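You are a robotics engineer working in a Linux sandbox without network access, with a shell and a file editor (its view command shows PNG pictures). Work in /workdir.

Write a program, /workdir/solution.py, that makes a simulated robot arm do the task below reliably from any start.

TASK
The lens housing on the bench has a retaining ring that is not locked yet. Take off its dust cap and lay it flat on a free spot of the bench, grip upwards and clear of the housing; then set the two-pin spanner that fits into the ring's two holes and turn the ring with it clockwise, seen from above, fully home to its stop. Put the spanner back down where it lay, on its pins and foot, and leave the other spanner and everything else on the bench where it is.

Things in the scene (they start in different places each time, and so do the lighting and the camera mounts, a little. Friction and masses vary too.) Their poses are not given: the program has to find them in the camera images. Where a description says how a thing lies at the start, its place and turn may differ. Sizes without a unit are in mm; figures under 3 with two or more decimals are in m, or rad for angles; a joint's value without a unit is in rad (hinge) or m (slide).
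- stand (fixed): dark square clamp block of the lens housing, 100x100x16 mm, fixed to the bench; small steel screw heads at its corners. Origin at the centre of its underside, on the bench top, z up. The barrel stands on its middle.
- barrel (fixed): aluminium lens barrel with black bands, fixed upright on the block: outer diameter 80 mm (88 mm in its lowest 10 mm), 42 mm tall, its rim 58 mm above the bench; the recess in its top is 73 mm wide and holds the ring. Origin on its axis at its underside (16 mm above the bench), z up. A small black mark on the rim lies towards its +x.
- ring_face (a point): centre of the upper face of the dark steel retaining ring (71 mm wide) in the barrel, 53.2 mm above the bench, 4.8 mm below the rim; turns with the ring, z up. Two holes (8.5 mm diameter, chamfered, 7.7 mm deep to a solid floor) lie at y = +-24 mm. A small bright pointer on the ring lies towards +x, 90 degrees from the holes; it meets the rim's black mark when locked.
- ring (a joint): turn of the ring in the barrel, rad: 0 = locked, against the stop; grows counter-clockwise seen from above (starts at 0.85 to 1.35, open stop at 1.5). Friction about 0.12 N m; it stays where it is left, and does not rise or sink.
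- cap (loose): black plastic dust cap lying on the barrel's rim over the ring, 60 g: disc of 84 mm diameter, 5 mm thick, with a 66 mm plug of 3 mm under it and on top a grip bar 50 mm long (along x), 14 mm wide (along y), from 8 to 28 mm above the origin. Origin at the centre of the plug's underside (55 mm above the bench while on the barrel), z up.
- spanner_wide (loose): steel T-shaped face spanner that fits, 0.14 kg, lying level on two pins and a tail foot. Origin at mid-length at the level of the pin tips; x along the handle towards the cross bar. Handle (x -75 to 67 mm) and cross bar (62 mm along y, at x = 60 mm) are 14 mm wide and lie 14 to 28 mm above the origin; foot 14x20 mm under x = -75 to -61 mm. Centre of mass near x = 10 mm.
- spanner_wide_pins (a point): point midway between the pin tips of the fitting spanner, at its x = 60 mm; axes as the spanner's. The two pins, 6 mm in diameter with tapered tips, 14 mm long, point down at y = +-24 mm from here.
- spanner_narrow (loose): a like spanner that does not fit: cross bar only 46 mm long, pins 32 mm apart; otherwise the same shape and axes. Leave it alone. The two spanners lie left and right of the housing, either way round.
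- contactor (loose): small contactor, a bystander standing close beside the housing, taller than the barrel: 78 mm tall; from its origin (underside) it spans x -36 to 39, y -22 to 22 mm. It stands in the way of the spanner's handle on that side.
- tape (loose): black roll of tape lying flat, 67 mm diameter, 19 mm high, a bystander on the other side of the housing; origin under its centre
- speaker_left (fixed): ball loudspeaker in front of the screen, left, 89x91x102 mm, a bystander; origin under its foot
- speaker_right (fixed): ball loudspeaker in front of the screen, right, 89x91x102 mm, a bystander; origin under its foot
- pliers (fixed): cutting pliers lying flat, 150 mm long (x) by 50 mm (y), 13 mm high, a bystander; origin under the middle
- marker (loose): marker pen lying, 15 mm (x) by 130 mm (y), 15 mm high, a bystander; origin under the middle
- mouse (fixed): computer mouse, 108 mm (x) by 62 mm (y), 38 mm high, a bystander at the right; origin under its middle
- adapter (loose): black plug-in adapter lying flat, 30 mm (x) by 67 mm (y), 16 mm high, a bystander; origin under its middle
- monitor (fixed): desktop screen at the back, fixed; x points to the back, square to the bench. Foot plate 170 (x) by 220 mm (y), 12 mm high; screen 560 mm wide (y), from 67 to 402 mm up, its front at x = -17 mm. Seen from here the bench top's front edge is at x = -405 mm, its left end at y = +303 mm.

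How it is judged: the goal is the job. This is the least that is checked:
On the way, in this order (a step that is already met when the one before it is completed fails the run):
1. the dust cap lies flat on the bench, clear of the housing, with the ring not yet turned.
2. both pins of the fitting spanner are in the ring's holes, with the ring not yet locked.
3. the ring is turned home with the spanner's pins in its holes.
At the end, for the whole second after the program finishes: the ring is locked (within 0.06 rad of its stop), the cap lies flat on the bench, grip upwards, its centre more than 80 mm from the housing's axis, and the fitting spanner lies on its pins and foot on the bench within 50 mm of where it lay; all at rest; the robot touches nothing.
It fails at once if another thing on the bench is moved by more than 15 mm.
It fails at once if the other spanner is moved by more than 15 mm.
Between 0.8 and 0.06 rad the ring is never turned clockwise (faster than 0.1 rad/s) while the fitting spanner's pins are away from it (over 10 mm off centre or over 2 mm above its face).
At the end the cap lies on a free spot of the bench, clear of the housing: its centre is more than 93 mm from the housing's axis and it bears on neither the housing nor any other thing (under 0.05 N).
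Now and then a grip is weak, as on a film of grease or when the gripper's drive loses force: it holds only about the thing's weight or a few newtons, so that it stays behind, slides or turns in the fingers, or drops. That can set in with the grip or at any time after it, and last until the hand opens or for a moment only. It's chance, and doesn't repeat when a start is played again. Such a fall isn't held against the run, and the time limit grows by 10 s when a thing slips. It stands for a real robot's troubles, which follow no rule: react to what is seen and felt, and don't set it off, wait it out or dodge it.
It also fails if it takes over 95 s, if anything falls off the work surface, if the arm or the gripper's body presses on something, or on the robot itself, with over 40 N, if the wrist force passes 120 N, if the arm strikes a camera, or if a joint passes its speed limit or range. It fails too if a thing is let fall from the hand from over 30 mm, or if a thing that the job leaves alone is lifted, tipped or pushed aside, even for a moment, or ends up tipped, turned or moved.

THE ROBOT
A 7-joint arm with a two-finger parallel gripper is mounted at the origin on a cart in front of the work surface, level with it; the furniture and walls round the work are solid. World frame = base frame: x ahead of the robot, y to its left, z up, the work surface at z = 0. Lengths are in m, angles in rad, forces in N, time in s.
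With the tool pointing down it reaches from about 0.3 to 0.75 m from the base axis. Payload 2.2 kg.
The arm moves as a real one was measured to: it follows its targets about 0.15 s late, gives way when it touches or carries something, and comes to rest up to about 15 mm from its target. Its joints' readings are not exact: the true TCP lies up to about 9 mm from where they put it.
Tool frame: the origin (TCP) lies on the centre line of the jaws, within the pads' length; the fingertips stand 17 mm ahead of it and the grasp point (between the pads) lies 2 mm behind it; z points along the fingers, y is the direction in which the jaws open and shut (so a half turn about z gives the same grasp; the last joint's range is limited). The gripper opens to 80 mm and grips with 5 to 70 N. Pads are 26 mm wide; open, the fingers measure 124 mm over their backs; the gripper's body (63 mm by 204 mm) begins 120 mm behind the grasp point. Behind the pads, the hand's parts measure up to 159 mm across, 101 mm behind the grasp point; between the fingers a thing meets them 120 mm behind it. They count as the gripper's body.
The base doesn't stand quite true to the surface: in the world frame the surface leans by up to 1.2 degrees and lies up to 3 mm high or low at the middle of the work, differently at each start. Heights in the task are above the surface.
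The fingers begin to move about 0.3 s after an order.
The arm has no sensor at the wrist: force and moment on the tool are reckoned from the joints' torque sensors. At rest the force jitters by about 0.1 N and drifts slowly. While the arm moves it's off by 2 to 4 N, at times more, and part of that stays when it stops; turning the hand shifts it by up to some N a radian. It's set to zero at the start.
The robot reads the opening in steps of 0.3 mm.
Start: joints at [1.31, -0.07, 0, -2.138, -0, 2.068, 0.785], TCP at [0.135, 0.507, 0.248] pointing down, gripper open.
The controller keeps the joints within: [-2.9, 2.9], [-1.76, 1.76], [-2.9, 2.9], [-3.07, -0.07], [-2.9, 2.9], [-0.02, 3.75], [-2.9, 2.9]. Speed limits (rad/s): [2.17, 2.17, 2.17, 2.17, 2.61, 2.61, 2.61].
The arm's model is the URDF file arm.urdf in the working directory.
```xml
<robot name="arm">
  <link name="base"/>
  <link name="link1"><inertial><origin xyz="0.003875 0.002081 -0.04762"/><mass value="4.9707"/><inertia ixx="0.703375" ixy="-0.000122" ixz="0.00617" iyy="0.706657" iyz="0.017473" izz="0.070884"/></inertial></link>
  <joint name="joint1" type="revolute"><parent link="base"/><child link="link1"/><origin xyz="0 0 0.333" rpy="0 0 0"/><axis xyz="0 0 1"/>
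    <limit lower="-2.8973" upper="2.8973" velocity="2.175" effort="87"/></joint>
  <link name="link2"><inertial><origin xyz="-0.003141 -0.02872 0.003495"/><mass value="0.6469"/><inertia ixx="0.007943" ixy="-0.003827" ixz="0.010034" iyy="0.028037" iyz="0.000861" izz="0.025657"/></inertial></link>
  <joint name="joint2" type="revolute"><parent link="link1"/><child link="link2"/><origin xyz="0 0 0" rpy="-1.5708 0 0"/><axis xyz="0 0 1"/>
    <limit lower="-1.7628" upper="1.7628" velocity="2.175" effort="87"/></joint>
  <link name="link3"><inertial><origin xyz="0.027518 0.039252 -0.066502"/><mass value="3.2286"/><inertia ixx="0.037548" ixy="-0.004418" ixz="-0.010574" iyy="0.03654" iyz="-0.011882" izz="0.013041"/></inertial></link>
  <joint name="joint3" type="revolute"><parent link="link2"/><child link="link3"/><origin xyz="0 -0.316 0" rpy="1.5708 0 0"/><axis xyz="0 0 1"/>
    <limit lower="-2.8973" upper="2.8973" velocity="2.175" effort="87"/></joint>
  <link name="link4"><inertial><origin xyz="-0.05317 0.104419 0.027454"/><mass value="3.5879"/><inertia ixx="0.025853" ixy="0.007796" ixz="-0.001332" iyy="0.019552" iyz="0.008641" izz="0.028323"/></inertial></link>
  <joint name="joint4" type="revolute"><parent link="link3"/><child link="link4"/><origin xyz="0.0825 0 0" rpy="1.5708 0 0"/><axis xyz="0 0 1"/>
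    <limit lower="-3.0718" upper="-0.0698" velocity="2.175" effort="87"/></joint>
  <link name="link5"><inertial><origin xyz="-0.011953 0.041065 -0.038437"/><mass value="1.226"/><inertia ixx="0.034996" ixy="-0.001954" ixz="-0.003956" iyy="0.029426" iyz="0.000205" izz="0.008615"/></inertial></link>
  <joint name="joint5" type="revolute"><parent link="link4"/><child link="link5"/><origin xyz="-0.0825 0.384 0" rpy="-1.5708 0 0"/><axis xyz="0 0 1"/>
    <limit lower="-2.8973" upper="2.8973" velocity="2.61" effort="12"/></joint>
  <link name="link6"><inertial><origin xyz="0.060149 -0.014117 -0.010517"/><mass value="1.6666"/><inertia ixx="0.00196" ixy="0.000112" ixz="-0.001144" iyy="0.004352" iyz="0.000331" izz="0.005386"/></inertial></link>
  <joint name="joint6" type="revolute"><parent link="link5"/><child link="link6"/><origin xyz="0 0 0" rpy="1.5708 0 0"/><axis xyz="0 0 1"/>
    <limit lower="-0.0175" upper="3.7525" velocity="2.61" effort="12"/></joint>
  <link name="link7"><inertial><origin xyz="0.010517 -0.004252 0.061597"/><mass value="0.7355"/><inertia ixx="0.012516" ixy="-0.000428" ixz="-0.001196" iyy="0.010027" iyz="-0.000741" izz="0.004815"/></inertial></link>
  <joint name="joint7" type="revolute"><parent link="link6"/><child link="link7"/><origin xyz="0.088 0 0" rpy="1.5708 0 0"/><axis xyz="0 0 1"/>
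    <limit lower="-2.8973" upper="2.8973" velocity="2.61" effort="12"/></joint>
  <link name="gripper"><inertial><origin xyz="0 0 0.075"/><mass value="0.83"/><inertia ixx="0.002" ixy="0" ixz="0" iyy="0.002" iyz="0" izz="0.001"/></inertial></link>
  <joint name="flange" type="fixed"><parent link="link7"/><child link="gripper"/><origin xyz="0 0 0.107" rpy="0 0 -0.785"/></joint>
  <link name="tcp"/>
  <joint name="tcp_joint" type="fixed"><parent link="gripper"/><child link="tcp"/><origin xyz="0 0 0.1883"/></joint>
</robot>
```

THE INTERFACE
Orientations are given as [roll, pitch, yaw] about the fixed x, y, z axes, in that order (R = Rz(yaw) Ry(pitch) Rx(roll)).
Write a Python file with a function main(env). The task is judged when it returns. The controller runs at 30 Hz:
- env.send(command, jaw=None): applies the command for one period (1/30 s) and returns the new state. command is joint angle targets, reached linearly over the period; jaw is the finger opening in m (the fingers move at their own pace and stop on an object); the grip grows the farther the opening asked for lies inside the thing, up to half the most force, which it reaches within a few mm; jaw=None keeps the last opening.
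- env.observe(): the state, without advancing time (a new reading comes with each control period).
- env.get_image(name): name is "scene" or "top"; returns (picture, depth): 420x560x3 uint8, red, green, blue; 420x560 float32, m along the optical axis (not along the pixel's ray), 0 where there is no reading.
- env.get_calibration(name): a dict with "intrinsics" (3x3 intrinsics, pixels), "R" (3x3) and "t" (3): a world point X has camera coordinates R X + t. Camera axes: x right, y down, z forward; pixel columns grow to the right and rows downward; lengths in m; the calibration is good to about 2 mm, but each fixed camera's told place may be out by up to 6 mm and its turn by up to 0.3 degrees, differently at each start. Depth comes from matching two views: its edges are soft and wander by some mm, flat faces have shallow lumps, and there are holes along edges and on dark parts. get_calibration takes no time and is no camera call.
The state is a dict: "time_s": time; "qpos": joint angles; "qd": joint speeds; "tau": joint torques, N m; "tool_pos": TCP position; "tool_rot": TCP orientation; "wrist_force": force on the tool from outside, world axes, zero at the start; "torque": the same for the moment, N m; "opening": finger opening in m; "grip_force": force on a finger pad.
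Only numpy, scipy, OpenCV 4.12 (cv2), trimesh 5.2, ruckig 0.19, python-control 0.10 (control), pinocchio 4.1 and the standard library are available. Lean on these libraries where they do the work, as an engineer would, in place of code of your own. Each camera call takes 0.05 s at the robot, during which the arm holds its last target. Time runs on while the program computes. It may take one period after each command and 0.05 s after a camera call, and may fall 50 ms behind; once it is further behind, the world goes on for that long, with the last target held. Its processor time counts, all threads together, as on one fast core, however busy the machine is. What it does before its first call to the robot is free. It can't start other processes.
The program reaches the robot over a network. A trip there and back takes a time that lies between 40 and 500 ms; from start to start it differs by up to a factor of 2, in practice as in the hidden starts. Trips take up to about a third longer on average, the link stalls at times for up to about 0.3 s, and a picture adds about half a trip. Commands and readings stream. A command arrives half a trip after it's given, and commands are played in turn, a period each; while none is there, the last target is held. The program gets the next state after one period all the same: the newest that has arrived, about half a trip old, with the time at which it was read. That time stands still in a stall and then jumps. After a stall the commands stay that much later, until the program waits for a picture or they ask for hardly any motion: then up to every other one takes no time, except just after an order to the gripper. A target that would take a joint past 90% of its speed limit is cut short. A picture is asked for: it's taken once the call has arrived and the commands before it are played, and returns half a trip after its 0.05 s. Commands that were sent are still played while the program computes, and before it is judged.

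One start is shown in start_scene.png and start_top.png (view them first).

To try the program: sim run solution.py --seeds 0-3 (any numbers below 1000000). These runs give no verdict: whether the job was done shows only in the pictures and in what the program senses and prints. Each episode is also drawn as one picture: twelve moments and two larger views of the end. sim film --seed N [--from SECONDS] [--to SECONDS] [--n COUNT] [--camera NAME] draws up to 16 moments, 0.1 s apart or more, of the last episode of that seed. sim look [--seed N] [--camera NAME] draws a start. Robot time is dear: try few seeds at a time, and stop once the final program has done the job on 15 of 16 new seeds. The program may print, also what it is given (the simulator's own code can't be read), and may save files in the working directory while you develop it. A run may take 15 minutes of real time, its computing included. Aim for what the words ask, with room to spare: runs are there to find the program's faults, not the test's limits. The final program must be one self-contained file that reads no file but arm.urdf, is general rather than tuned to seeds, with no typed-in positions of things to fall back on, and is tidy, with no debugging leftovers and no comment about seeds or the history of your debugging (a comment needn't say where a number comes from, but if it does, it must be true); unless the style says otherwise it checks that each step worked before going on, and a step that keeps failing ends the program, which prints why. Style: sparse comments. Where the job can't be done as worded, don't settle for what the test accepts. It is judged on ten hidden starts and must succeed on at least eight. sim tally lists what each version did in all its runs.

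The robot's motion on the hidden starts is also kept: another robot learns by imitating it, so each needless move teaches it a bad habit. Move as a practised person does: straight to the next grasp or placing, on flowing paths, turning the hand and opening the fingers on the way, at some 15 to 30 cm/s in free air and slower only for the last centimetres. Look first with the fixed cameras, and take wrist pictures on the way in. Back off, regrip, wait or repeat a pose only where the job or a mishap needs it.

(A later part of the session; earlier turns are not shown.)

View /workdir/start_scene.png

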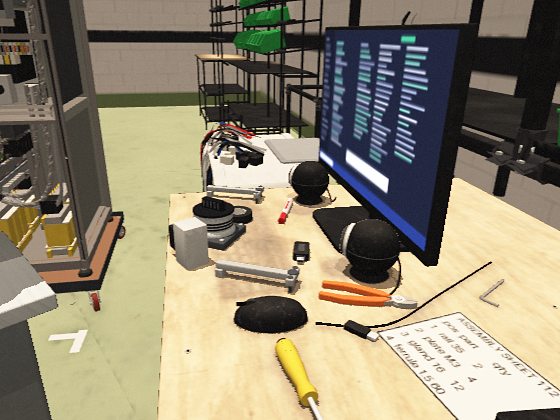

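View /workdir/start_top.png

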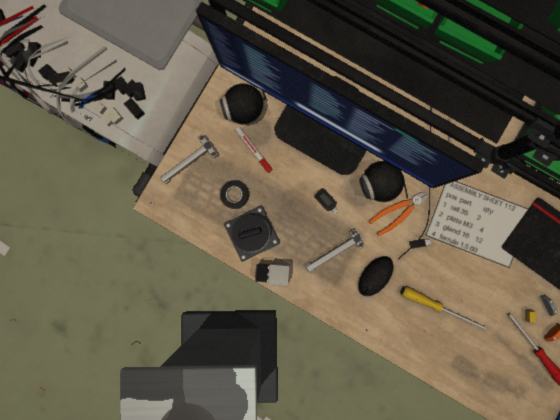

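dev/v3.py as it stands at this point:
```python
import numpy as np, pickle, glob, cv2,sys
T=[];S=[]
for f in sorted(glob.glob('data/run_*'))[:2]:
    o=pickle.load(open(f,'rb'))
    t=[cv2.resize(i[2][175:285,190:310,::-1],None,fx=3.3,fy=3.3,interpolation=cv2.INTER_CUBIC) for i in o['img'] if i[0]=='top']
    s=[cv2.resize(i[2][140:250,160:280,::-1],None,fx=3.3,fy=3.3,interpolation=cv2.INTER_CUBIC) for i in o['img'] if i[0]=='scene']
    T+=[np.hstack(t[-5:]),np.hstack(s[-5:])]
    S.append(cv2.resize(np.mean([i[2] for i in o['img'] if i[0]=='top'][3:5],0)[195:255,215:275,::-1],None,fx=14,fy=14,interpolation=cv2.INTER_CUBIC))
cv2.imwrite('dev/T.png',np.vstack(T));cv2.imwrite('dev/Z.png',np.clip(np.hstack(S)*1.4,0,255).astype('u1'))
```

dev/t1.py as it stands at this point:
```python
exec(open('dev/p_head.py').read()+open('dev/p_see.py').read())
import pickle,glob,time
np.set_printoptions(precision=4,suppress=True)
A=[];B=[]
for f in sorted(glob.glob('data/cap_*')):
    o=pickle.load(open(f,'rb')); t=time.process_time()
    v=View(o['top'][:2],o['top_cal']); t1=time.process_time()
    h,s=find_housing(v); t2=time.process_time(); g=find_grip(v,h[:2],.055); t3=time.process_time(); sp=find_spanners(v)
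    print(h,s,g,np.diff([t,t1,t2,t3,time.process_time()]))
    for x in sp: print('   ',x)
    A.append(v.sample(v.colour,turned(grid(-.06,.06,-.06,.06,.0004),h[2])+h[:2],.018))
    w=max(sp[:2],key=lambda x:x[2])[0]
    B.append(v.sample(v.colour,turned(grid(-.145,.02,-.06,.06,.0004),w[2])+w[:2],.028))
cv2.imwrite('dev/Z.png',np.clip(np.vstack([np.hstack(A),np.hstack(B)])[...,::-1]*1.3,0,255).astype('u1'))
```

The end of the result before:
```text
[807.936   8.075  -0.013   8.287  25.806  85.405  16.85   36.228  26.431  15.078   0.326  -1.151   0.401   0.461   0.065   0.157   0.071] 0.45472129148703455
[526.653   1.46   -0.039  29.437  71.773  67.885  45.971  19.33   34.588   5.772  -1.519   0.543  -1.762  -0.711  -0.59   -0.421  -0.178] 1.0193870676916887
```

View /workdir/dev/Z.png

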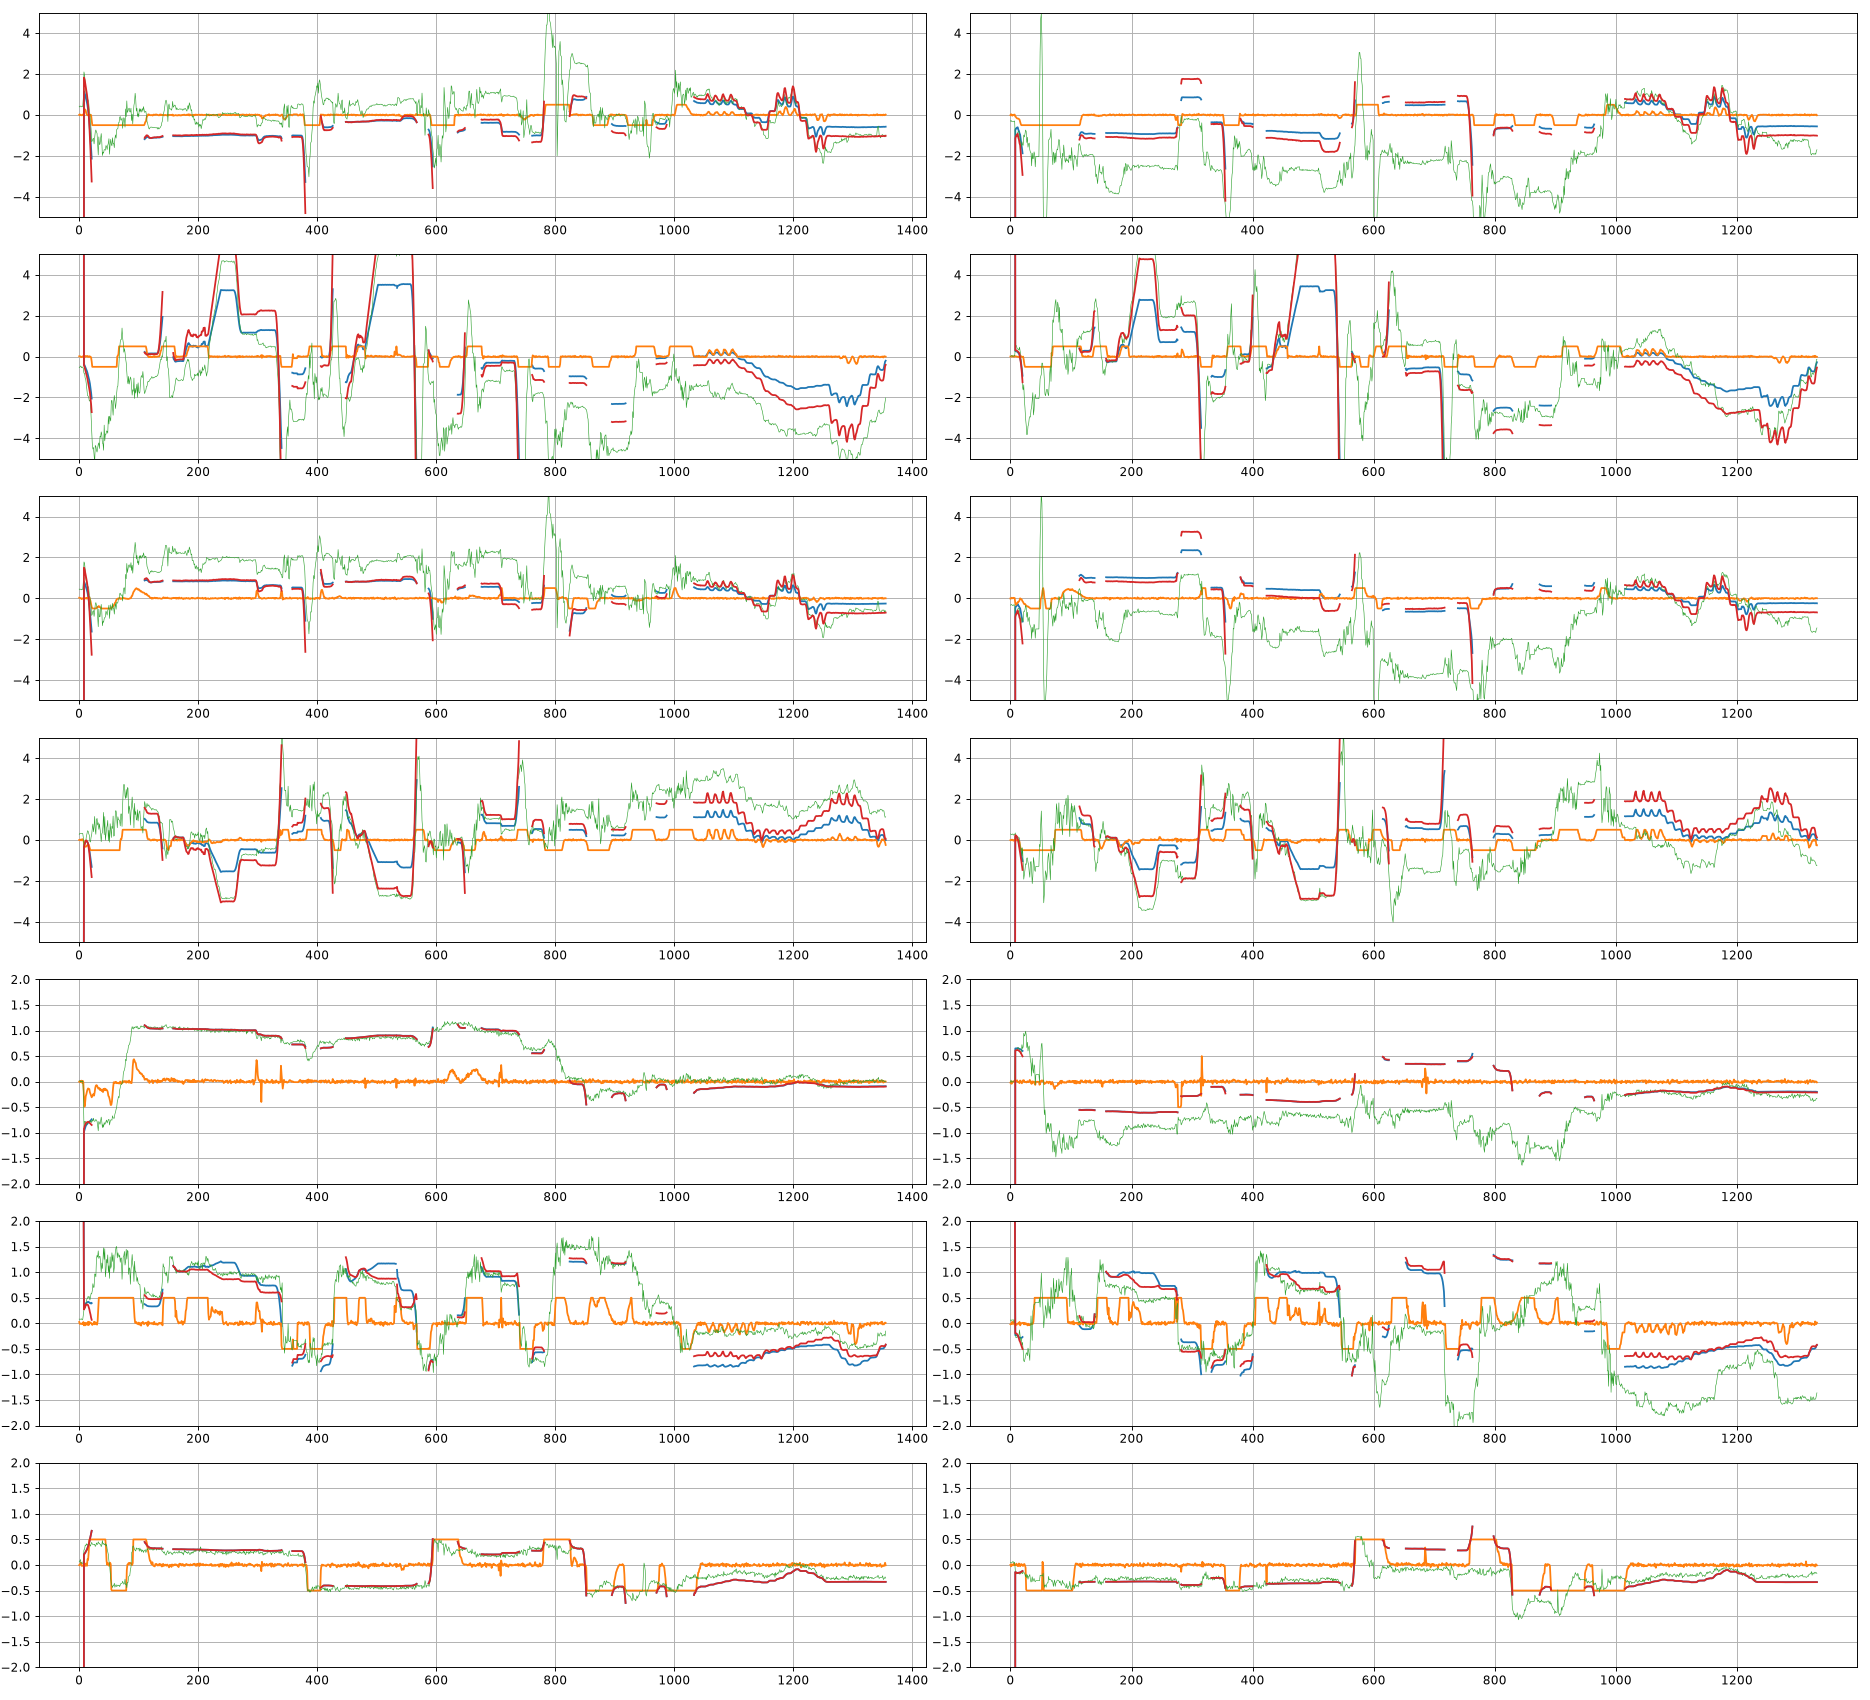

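```bash
cd /workdir; cat > dev/fake.py <<'E'
import numpy as np, pinocchio as pin
from collections import deque
class Fake:
    def __init__(s,delay=5,fs=1,seed=0,q0=None,load=0):
        r=np.random.default_rng(seed)
        s.m=pin.buildModelFromUrdf('arm.urdf'); s.d=s.m.createData(); s.G=s.m.getFrameId('gripper'); s.T=s.m.getFrameId('tcp')
        s.q=np.array([1.31,-.07,0,-2.138,0,2.068,.785]) if q0 is None else q0.copy(); s.v=np.zeros(7); s.prev=s.q.copy()
        s.f=np.array([1,1.2,.9,1,1,.9,.38])*fs*(1+(seed>0)*r.uniform(-.2,.2,7)); s.buf=deque([s.q.copy()]*delay); s.t=0; s.load=load; s.log=[]
    def observe(s):
        pin.framesForwardKinematics(s.m,s.d,s.q); M=s.d.oMf[s.T]
        return dict(time_s=s.t,qpos=s.q+np.random.randn(7)*2e-5,qd=s.v+np.random.randn(7)*1e-3,tool_pos=M.translation.copy(),tool_rot=pin.rpy.matrixToRpy(M.rotation),wrist_force=np.zeros(3),torque=np.zeros(3),opening=.012,grip_force=35)
    def send(s,c,jaw=None):
        s.buf.append(np.array(c)); c=s.buf.popleft(); h=1/120
        J=pin.computeFrameJacobian(s.m,s.d,s.q,s.G,pin.LOCAL_WORLD_ALIGNED)
        K=J.T@np.diag([750,750,750,15,15,15])@J+np.diag([40,30,50,25,35,25,10]); D=J.T@np.diag([37,37,37,2,2,2])@J+np.diag([4,6,5,5,3,2,1])
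        M=pin.crba(s.m,s.d,s.q); M=np.triu(M)+np.triu(M,1).T+.1*np.eye(7); A=M/h+D+h*K
        for i in range(4):
            b=M@s.v/h+K@(s.prev+(c-s.prev)*(i+1)/4-s.q)-J[2]*s.load; v=s.v.copy()
            for it in range(12):
                for j in range(7):
                    r=b[j]-A[j]@v+A[j,j]*v[j]; v[j]=np.sign(r)*max(abs(r)-s.f[j],0)/A[j,j]
            s.v=v; s.q=s.q+h*v
        s.prev=c; s.t+=1/30; o=s.observe(); s.log.append(o); return o
if __name__=='__main__':
    import pickle,glob
    np.set_printoptions(precision=4,suppress=True)
    for f in sorted(glob.glob('data/run_*'))[:2]:
        L=pickle.load(open(f,'rb'))['log']
        for dl in (4,6,7,8):
            e=Fake(dl,q0=L[760][2]['qpos'],load=1.4); Q=np.array([e.send(l[0])['qpos']-l[2]['qpos'] for l in L[760:]])
            print(dl,np.sqrt((Q[20:]**2).mean(0)),abs(Q[300:]).mean(0))
E
python dev/fake.py
cat > dev/p_arm.py <<'E'

# ---------------------------------------------------------------- moving

class Arm:
    """Moves the downward-pointing hand. A pose is (x, y, z, yaw) in the bench frame, as the joints read it."""

    HAND_STIFFNESS = np.diag([750.0, 750, 750, 15, 15, 15])
    JOINT_STIFFNESS = np.diag([40.0, 30, 50, 25, 35, 25, 10])
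    FRICTION = np.array([1.0, 1.2, 0.9, 1.0, 1.0, 0.9, 0.38])
    LOWER = np.array([-2.85, -1.7, -2.85, -3.02, -2.85, 0.03, -2.85])
    UPPER = np.array([2.85, 1.7, 2.85, -0.12, 2.85, 3.7, 2.85])

    def __init__(self, env, model, bench):
        self.env, self.model, self.data, self.bench = env, model, model.createData(), bench
        self.tcp, self.flange = model.getFrameId("tcp"), model.getFrameId("gripper")
        self.state = env.observe()
        self.q = self.state["qpos"].copy()
        self.goal = np.r_[bench.actInv(self.state["tool_pos"]), self.state["tool_rot"][2]]
        self.q = self.ik(self.goal, self.q)
        self.past = deque([self.q] * 14, 14)
        self.wrenches = deque([np.zeros(4)] * 20, 20)
        self.slide, self.trim = np.zeros(7), np.zeros(7)
        self.jaw = None

    def jacobian(self, q, frame):
        return pin.computeFrameJacobian(self.model, self.data, q, frame, pin.LOCAL_WORLD_ALIGNED)

    def ik(self, pose, q, steps=2):
        target = self.bench * pin.SE3(pin.rpy.rpyToMatrix(np.pi, 0, pose[3]), np.array(pose[:3]))
        for _ in range(steps):
            jacobian = np.vstack([self.jacobian(q, self.tcp), np.eye(7)[2]])
            now = pin.updateFramePlacement(self.model, self.data, self.tcp)
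            error = np.r_[target.translation - now.translation, pin.log3(target.rotation @ now.rotation.T), -q[2]]
            step = np.linalg.solve(jacobian.T @ jacobian + 1e-5 * np.eye(7), jacobian.T @ error)
            q = q + step / max(1.0, abs(step).max() / 0.4)
        return q

    def hand(self):
        """Measured placement of the TCP in the bench frame."""
        return self.bench.actInv(pin.SE3(pin.rpy.rpyToMatrix(self.state["tool_rot"]), self.state["tool_pos"]))

    def pose(self):
        hand = self.hand()
        yaw = np.arctan2(hand.rotation[1, 0], hand.rotation[0, 0])
        return np.r_[hand.translation, self.goal[3] + wrap(yaw - self.goal[3])]

    def step(self, pose, yields=()):
        """One period. Joint friction is cancelled, and so is the remaining error, except along `yields`."""
        q = self.ik(pose, self.q)
        self.slide = np.clip(self.slide + (q - self.q) / P['d'], -1, 1)
        self.goal, self.q = np.array(pose), q
        self.past.append(q)
        due = np.array(self.past)[:P['w']]
        error = np.clip(self.state["qpos"], due.min(0), due.max(0)) - self.state["qpos"]
        if yields:
            jacobian = self.jacobian(q, self.tcp)
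            error -= np.linalg.pinv(jacobian)[:, yields] @ jacobian[list(yields)] @ error
        jacobian = self.jacobian(q, self.flange)
        stiffness = jacobian.T @ self.HAND_STIFFNESS @ jacobian + self.JOINT_STIFFNESS
        stuck = abs(self.state["qd"]) < 0.005
        self.slide = np.clip(self.slide + stuck * P['r'] * DT * np.clip(error / P['e0'], -1, 1), -1, 1)
        self.trim = np.clip(self.trim + P['ki'] * DT * stiffness @ np.clip(error, -0.01, 0.01), -2 * self.FRICTION, 2 * self.FRICTION)
        command = q + np.linalg.solve(stiffness, P['f'] * self.FRICTION * self.slide + self.trim)
        self.state = self.env.send(np.clip(command, self.LOWER, self.UPPER), jaw=self.jaw)
        self.wrenches.append(np.r_[self.state["wrist_force"], self.state["torque"][2]])
E
cat > dev/tune.py <<'E'
import sys; sys.path.insert(0,'dev')
from fake import Fake
exec(open('dev/p_head.py').read()+open('dev/p_arm.py').read())
np.set_printoptions(precision=1,suppress=True,linewidth=160)
model=pin.buildModelFromUrdf('arm.urdf')
def trial(p):
    global P; P=p; out=[]
    for seed,delay in ((1,5),(2,7),(3,9),(4,6)):
        r=np.random.default_rng(seed)
        e=Fake(delay,seed=seed,load=1.4*(seed%2)); a=Arm(e,model,pin.SE3.Identity())
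        def go(p,T,hold=0,y=()):
            s=a.goal.copy(); n=int(T*30)
            for i in range(1,n+1): u=i/n; a.step(s+(p-s)*(u**3*(10-15*u+6*u*u)),y)
            for i in range(int(hold*30)): a.step(p,y)
        def err():
            h=a.hand(); d=a.pose()-a.goal
            return [np.hypot(*d[:2])*1e3,abs(d[2])*1e3,abs(d[3])*1e3,np.hypot(*h.rotation[:2,2])*1e3]
        for k in range(3):
            go(np.array([.45,-.3,.13,-1])+r.uniform(-1,1,4)*[.1,.1,0,.5],3 if k==0 else 1.2)
            p=np.array([.48,-.12,.11,0])+r.uniform(-1,1,4)*[.05,.06,0,2]
            go(p,1.5); p=p-[0,0,.02,0]; go(p,.6,.5); e1=err()
            p=p+r.uniform(-1,1,4)*[.004,.004,0,.02]; go(p,.4,.5); e2=err()
            for i in range(30): a.step(a.goal-[0,0,.0005,0],(2,))
            e3=err(); go(a.goal,.1,1); out.append(e1+e2+e3+err())
    return np.sqrt(np.mean(np.square(out),0))
from multiprocessing import Pool
base=dict(d=.002,w=8,r=3,e0=.003,ki=1.2,f=.85)
Ps=[base,{**base,'f':0,'r':0,'ki':0},{**base,'f':0,'r':0}]+[{**base,k:v} for k,vs in dict(d=[.0007,.005],w=[6,10],r=[0,6],e0=[.0015,.006],ki=[.6,2],f=[.7,1]).items() for v in vs]
with Pool(4) as pool:
    for p,r in zip(Ps,pool.map(trial,Ps)): print({k:v for k,v in p.items() if base[k]!=v},r.reshape(4,4).tolist() and r)
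E
OMP_NUM_THREADS=1 python dev/tune.py
```

```text
4 [0.0221 0.0112 0.0035 0.0114 0.     0.0025 0.0897] [0.0013 0.0054 0.001  0.0018 0.     0.0008 0.0022]
6 [0.014  0.0087 0.0034 0.0072 0.     0.0019 0.0589] [0.0012 0.0054 0.001  0.0019 0.     0.0008 0.0022]
7 [0.01   0.0077 0.0033 0.0052 0.     0.0017 0.0444] [0.0012 0.0054 0.001  0.0019 0.     0.0009 0.0022]
8 [0.0065 0.007  0.0033 0.0037 0.     0.0017 0.0316] [0.0012 0.0055 0.001  0.002  0.     0.0009 0.0022]
4 [0.0106 0.0109 0.0037 0.0116 0.     0.0034 0.0793] [0.0015 0.0054 0.001  0.0019 0.     0.0008 0.0021]
6 [0.0077 0.0085 0.0036 0.0075 0.     0.0024 0.049 ] [0.0014 0.0054 0.001  0.0019 0.     0.0008 0.0021]
7 [0.0062 0.0075 0.0036 0.0055 0.     0.0019 0.0342] [0.0014 0.0054 0.001  0.002  0.     0.0008 0.0021]
8 [0.0048 0.0068 0.0036 0.0036 0.     0.0016 0.0204] [0.0014 0.0054 0.001  0.002  0.     0.0008 0.0021]
{} [1.3 1.9 6.3 2.5 1.  1.1 4.9 3.8 0.9 5.8 1.3 3.5 0.4 0.7 1.  0.8]
{'r': 0, 'ki': 0, 'f': 0} [ 4.7  1.1 15.9 19.1  5.4  1.3 12.1 18.2  5.1  7.2 12.1 19.3  4.7  2.3 12.1 19.2]
{'r': 0, 'f': 0} [ 3.   2.6 13.7  8.8  2.4  1.7  9.1  7.1  1.5  5.5  6.4  3.6  1.   0.5  2.5  3.2]
{'d': 0.0007} [1.3 1.8 7.  2.3 1.2 1.  5.8 3.7 1.  5.7 2.8 3.5 0.4 0.7 0.9 0.9]
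{'d': 0.005} [1.4 2.2 7.3 3.  0.9 1.1 4.6 3.9 0.8 5.8 1.3 3.8 0.3 0.7 1.  1. ]
{'w': 6} [1.3 1.8 6.5 2.7 1.  1.2 5.5 4.  0.9 5.8 2.1 3.7 0.4 0.7 0.9 0.9]
{'w': 10} [1.4 2.  7.7 2.4 0.9 1.1 5.1 4.  0.9 5.7 2.2 3.5 0.5 0.7 0.6 0.9]
{'r': 0} [2.8 1.9 7.4 2.6 2.3 1.2 6.5 5.5 1.5 6.  3.4 5.  0.4 0.8 2.4 1.4]
{'r': 6} [1.3 1.9 6.9 2.3 0.8 1.  4.2 3.6 0.8 5.6 0.8 3.7 0.3 0.6 0.5 1. ]
{'e0': 0.0015} [1.4 1.9 7.4 2.4 1.  1.1 5.  3.9 0.9 5.8 1.7 3.6 0.3 0.7 0.2 0.8]
{'e0': 0.006} [1.3 1.9 7.4 2.5 1.1 1.1 5.6 4.3 1.  5.8 2.8 3.7 0.4 0.7 1.3 1. ]
{'ki': 0.6} [1.4 1.6 5.6 1.5 0.7 0.7 4.6 3.  0.7 5.5 2.2 2.4 0.4 0.6 0.9 1.2]
{'ki': 2} [ 1.6  2.4 11.9  4.4  2.3  1.6  6.4  6.3  2.2  5.9  6.6  7.1  0.9  0.6  6.6  2.2]
{'f': 0.7} [1.6 1.5 7.1 2.7 1.  1.  6.6 3.9 1.  5.9 1.2 3.1 0.4 0.7 0.5 0.9]
{'f': 1} [ 1.7  2.4 10.2  3.1  1.4  1.4  5.2  5.7  1.3  5.6  6.1  3.6  1.2  0.7  5.1  3.1]
```

```bash
cd /workdir; sed -i 's/deque(\[self.q\] \* 14, 14)/deque([self.q] * P["n"], P["n"])/; s/\[:P\[.w.\]\]/[:P["n"]-P["w"]]/' dev/p_arm.py
sed -i 's/((1,5),(2,7),(3,9),(4,6))/((1,7),(2,9),(3,12),(4,10))/; s/^base=.*/base=dict(d=.002,n=16,w=8,r=4,e0=.003,ki=.5,f=.8)/; s/dict(d=\[.0007.*f=\[.7,1\])/dict(d=[.0007,.005],w=[6,10],n=[13,19],r=[2,7],e0=[.0015,.006],ki=[.25,.8],f=[.65,.95])/' dev/tune.py; OMP_NUM_THREADS=1 python dev/tune.py
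cat > dev/t2.py <<'E'
exec(open('dev/p_head.py').read()+open('dev/p_see.py').read())
import pickle,glob,time
np.set_printoptions(precision=1,suppress=True,linewidth=150)
A=[]
for f in sorted(glob.glob('data/run_*'))[:2]:
    o=pickle.load(open(f,'rb')); T=[i for i in o['img'] if i[0]=='top']; cal=o['cal']['top']
    v0=View([i[2:] for i in T[:2]],cal); B=v0.bench
    zo=B.actInv(o['log'][250 if 'x' else 0][2]['tool_pos'])[2]-.080; zg=B.actInv(o['log'][T[3][1]+30][2]['tool_pos'])[2]
    rows=[];rhs=[];row=[]
    for i in T[-4:]:
        s=o['log'][i[1]][2]; H=B.actInv(pin.SE3(pin.rpy.rpyToMatrix(s['tool_rot']),s['tool_pos']))
        Hg=o['log'][T[4][1]+38][2]; Hg=B.actInv(pin.SE3(pin.rpy.rpyToMatrix(Hg['tool_rot']),Hg['tool_pos']))
        yaw=np.arctan2(Hg.rotation[1,0],Hg.rotation[0,0])
        S=H*Hg.inverse()*pin.SE3(pin.rpy.rpyToMatrix(0,0,yaw),np.r_[Hg.translation[:2]+.06*along(yaw),.028+zo])
        yaw=np.arctan2(S.rotation[1,0],S.rotation[0,0]); g=np.r_[S.translation[:2],yaw]; z=S.translation[2]-zo
        v=View([i[2:]],cal,B)
        hid=cv2.dilate((v.height>z+.05).astype('f4'),np.ones((3,3)))
        L=np.log(v.blue+10); L=L-cv2.GaussianBlur(L,(0,0),4)*.8
        row.append(v.sample(v.colour*(1-.5*hid[...,None]*[0,1,1]).astype('f4'),turned(grid(-.155,.025,-.06,.06,.0005),g[2])+g[:2],z))
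        for name,sel in (('all',lambda p:p[:,0]<1),('head',lambda p:p[:,0]>-.04),('tail',lambda p:p[:,0]<-.08)):
            pts,val=spanner_pattern(.024); zz=z+S.rotation[2,0]*pts[:,0]
            m=(v.sample(hid,(turned(pts,yaw)+g[:2])[None],zz)[0]<.1)&sel(pts)
            if m.sum()>60:
                r,sc=v.fit(L,(pts[m],val[m]),g,zz[m].mean(),.014,[0]); print(name,m.sum(),(r-g)*1e3,round(sc,2),end=' | ')
        print('yaw',round(yaw,2))
    A.append(np.hstack(row))
cv2.imwrite('dev/Z.png',np.clip(np.hstack(A)[...,::-1]*1.5,0,255).astype('u1'))
E
python dev/t2.py
```

View /workdir/dev/Z.png

```text
{} [1.4 1.5 5.8 2.1 0.9 0.8 6.2 3.7 0.8 6.8 4.1 2.5 0.4 0.6 2.2 1.2]
{'r': 0, 'ki': 0, 'f': 0} [ 4.8  1.1 15.9 19.3  5.4  1.3 12.2 18.2  5.2  8.6 12.1 19.2  4.7  2.3 12.1 19.2]
{'r': 0, 'f': 0} [ 3.5  1.2 11.4 10.2  3.4  1.4  7.   8.2  2.4  7.2  6.2  6.1  1.4  1.   5.5  4.1]
{'d': 0.0007} [1.4 1.4 5.7 2.1 1.  0.8 6.1 3.7 0.9 6.8 3.9 2.5 0.3 0.7 2.  1.1]
{'d': 0.005} [1.3 1.6 5.8 2.3 0.9 0.8 6.3 3.6 0.9 6.8 4.  2.4 0.5 0.6 2.1 1.3]
{'w': 6} [1.4 1.5 5.6 2.1 1.  0.8 5.9 3.7 0.8 6.8 4.  2.5 0.4 0.6 2.1 1.2]
{'w': 10} [1.3 1.4 5.9 2.1 0.8 0.9 6.5 3.7 0.8 6.9 4.1 2.5 0.4 0.6 2.2 1.2]
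{'n': 13} [1.3 1.7 9.7 2.  0.9 0.7 8.6 3.9 0.9 6.5 5.7 2.4 0.3 0.6 2.9 0.8]
{'n': 19} [1.7 1.7 4.1 3.  0.8 0.7 4.4 2.7 0.8 6.8 2.5 2.9 0.5 0.6 1.3 2.4]
{'r': 2} [1.7 1.5 5.2 2.1 1.  0.9 6.2 3.7 0.8 6.9 4.1 2.3 0.4 0.7 2.  1.2]
{'r': 7} [1.3 1.5 5.6 1.9 0.8 0.8 6.4 3.8 0.9 6.8 4.1 2.8 0.4 0.6 2.1 1.3]
{'e0': 0.0015} [1.4 1.5 5.8 2.1 0.9 0.8 6.2 3.7 0.8 6.9 4.  2.8 0.4 0.6 2.1 1.2]
{'e0': 0.006} [1.4 1.5 5.7 2.1 1.  0.9 6.1 3.7 0.8 6.8 3.9 2.3 0.3 0.7 1.9 1.1]
{'ki': 0.25} [1.2 1.6 3.8 2.3 0.9 0.6 4.6 2.9 0.9 6.6 3.3 2.7 0.5 0.5 2.5 1.9]
{'ki': 0.8} [1.4 1.5 7.9 2.4 1.  1.1 7.  4.3 0.8 7.  3.3 2.9 0.3 0.8 0.9 0.9]
{'f': 0.65} [1.6 1.2 6.1 3.1 1.2 1.  7.6 3.1 1.  7.1 4.8 2.4 0.4 0.9 2.7 1.4]
{'f': 0.95} [0.9 2.  5.7 1.7 0.8 0.7 5.  2.5 0.7 6.4 2.4 2.5 0.4 0.4 1.7 1.3]
all 1088 [-1.5 -4.1  6.5] 0.67 | head 1088 [-1.5 -4.1  6.5] 0.67 | yaw -1.49
all 958 [ 1.8 -2.3  7. ] 0.47 | head 958 [ 1.8 -2.3  7. ] 0.47 | yaw -0.52
all 507 [0.7 4.8 7.1] 0.82 | head 194 [ 0.2  3.6 75.6] 0.82 | tail 313 [  2.5   3.4 -12.5] 0.81 | yaw 0.99
all 367 [ 0.2 -1.1 -9.2] 0.57 | tail 367 [ 0.2 -1.1 -9.2] 0.57 | yaw 1.98
all 1136 [-6.4 -3.3 -5.2] 0.68 | head 1136 [-6.4 -3.3 -5.2] 0.68 | yaw -1.49
all 954 [  3.4   1.8 -23. ] 0.77 | head 954 [  3.4   1.8 -23. ] 0.77 | yaw -0.52
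all 707 [  1.8  17.5 -14.4] 0.74 | head 558 [ 1.8 17.5 -5.3] 0.84 | tail 149 [ -8.   -9.6 -10.9] 0.87 | yaw 0.98
all 343 [-14.4  13.9  -3.7] 0.39 | tail 336 [-13.5  14.6 -13.1] 0.4 | yaw 1.98
```

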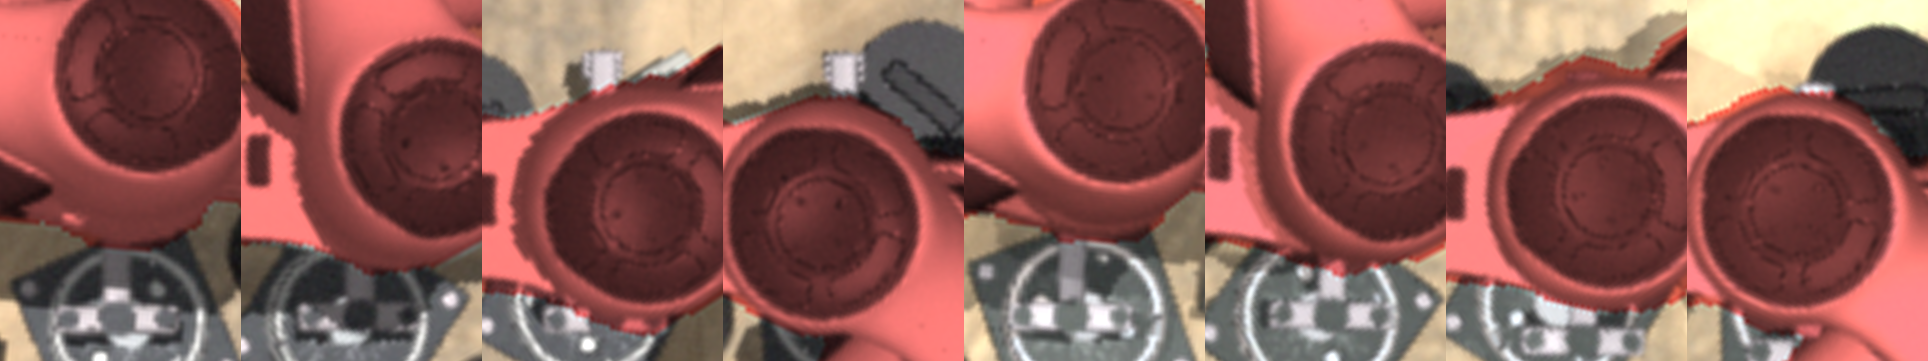

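```bash
cd /workdir; cat > dev/t3.py <<'E'
exec(open('dev/p_head.py').read()+open('dev/p_see.py').read())
import pickle,glob
model=pin.buildModelFromUrdf('arm.urdf'); data=model.createData()
def balls(q):
    pin.framesForwardKinematics(model,data,q); at=lambda n,*p: data.oMf[model.getFrameId(n)].act(np.array(p,float))
    limbs=[(at('link2',0,0,0),at('link4',0,0,0),.085),(at('link4',0,0,0),at('link5',0,0,-.24),.075),(at('link5',0,0,-.24),at('link5',0,.085,-.02),.055),
      (at('link5',0,.08,0),at('link5',0,-.005,0),.055),(at('link5',0,0,0),at('link7',0,0,0),.048),(at('link7',0,0,-.035),at('link7',0,0,.09),.047),(at('gripper',0,-.075,.035),at('gripper',0,.075,.035),.035)]
    return np.vstack([np.c_[np.linspace(a,b,8),np.full(8,r)] for a,b,r in limbs])
A=[]
for f in sorted(glob.glob('data/run_*'))[:2]:
    o=pickle.load(open(f,'rb')); T=[i for i in o['img'] if i[0]=='top']; c=o['cal']['top']; row=[]
    for i in T[-5:]:
        im=cv2.resize(i[2][...,::-1],None,fx=1.6,fy=1.6)
        for b in balls(o['log'][i[1]][2]['qpos']):
            p=c['R']@b[:3]+c['t']; u=c['intrinsics']@p/p[2]*1.6
            cv2.circle(im,(int(u[0]),int(u[1])),int(581*1.6*b[3]/p[2]),(0,0,255),1)
        row.append(im[230:,150:600])
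    A.append(np.hstack(row))
cv2.imwrite('dev/Z.png',np.vstack(A))
E
python dev/t3.py
```

View /workdir/dev/Z.png

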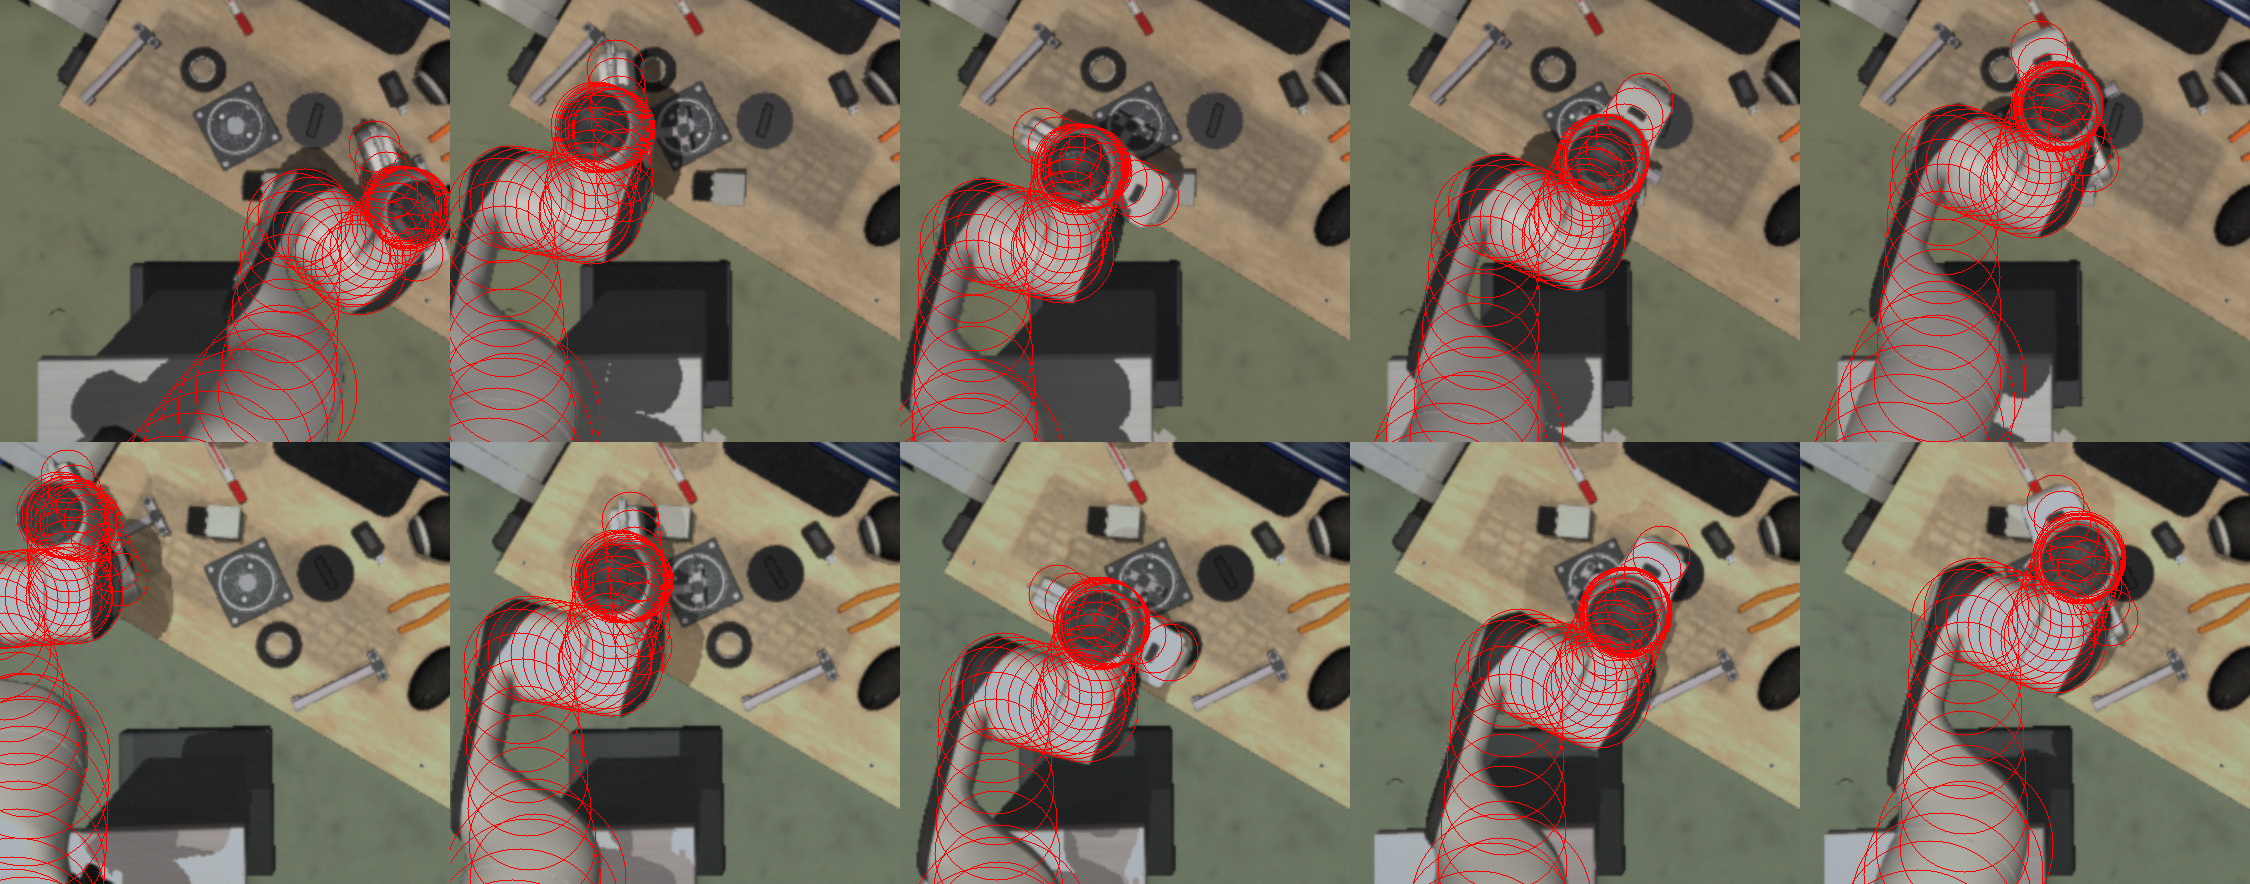

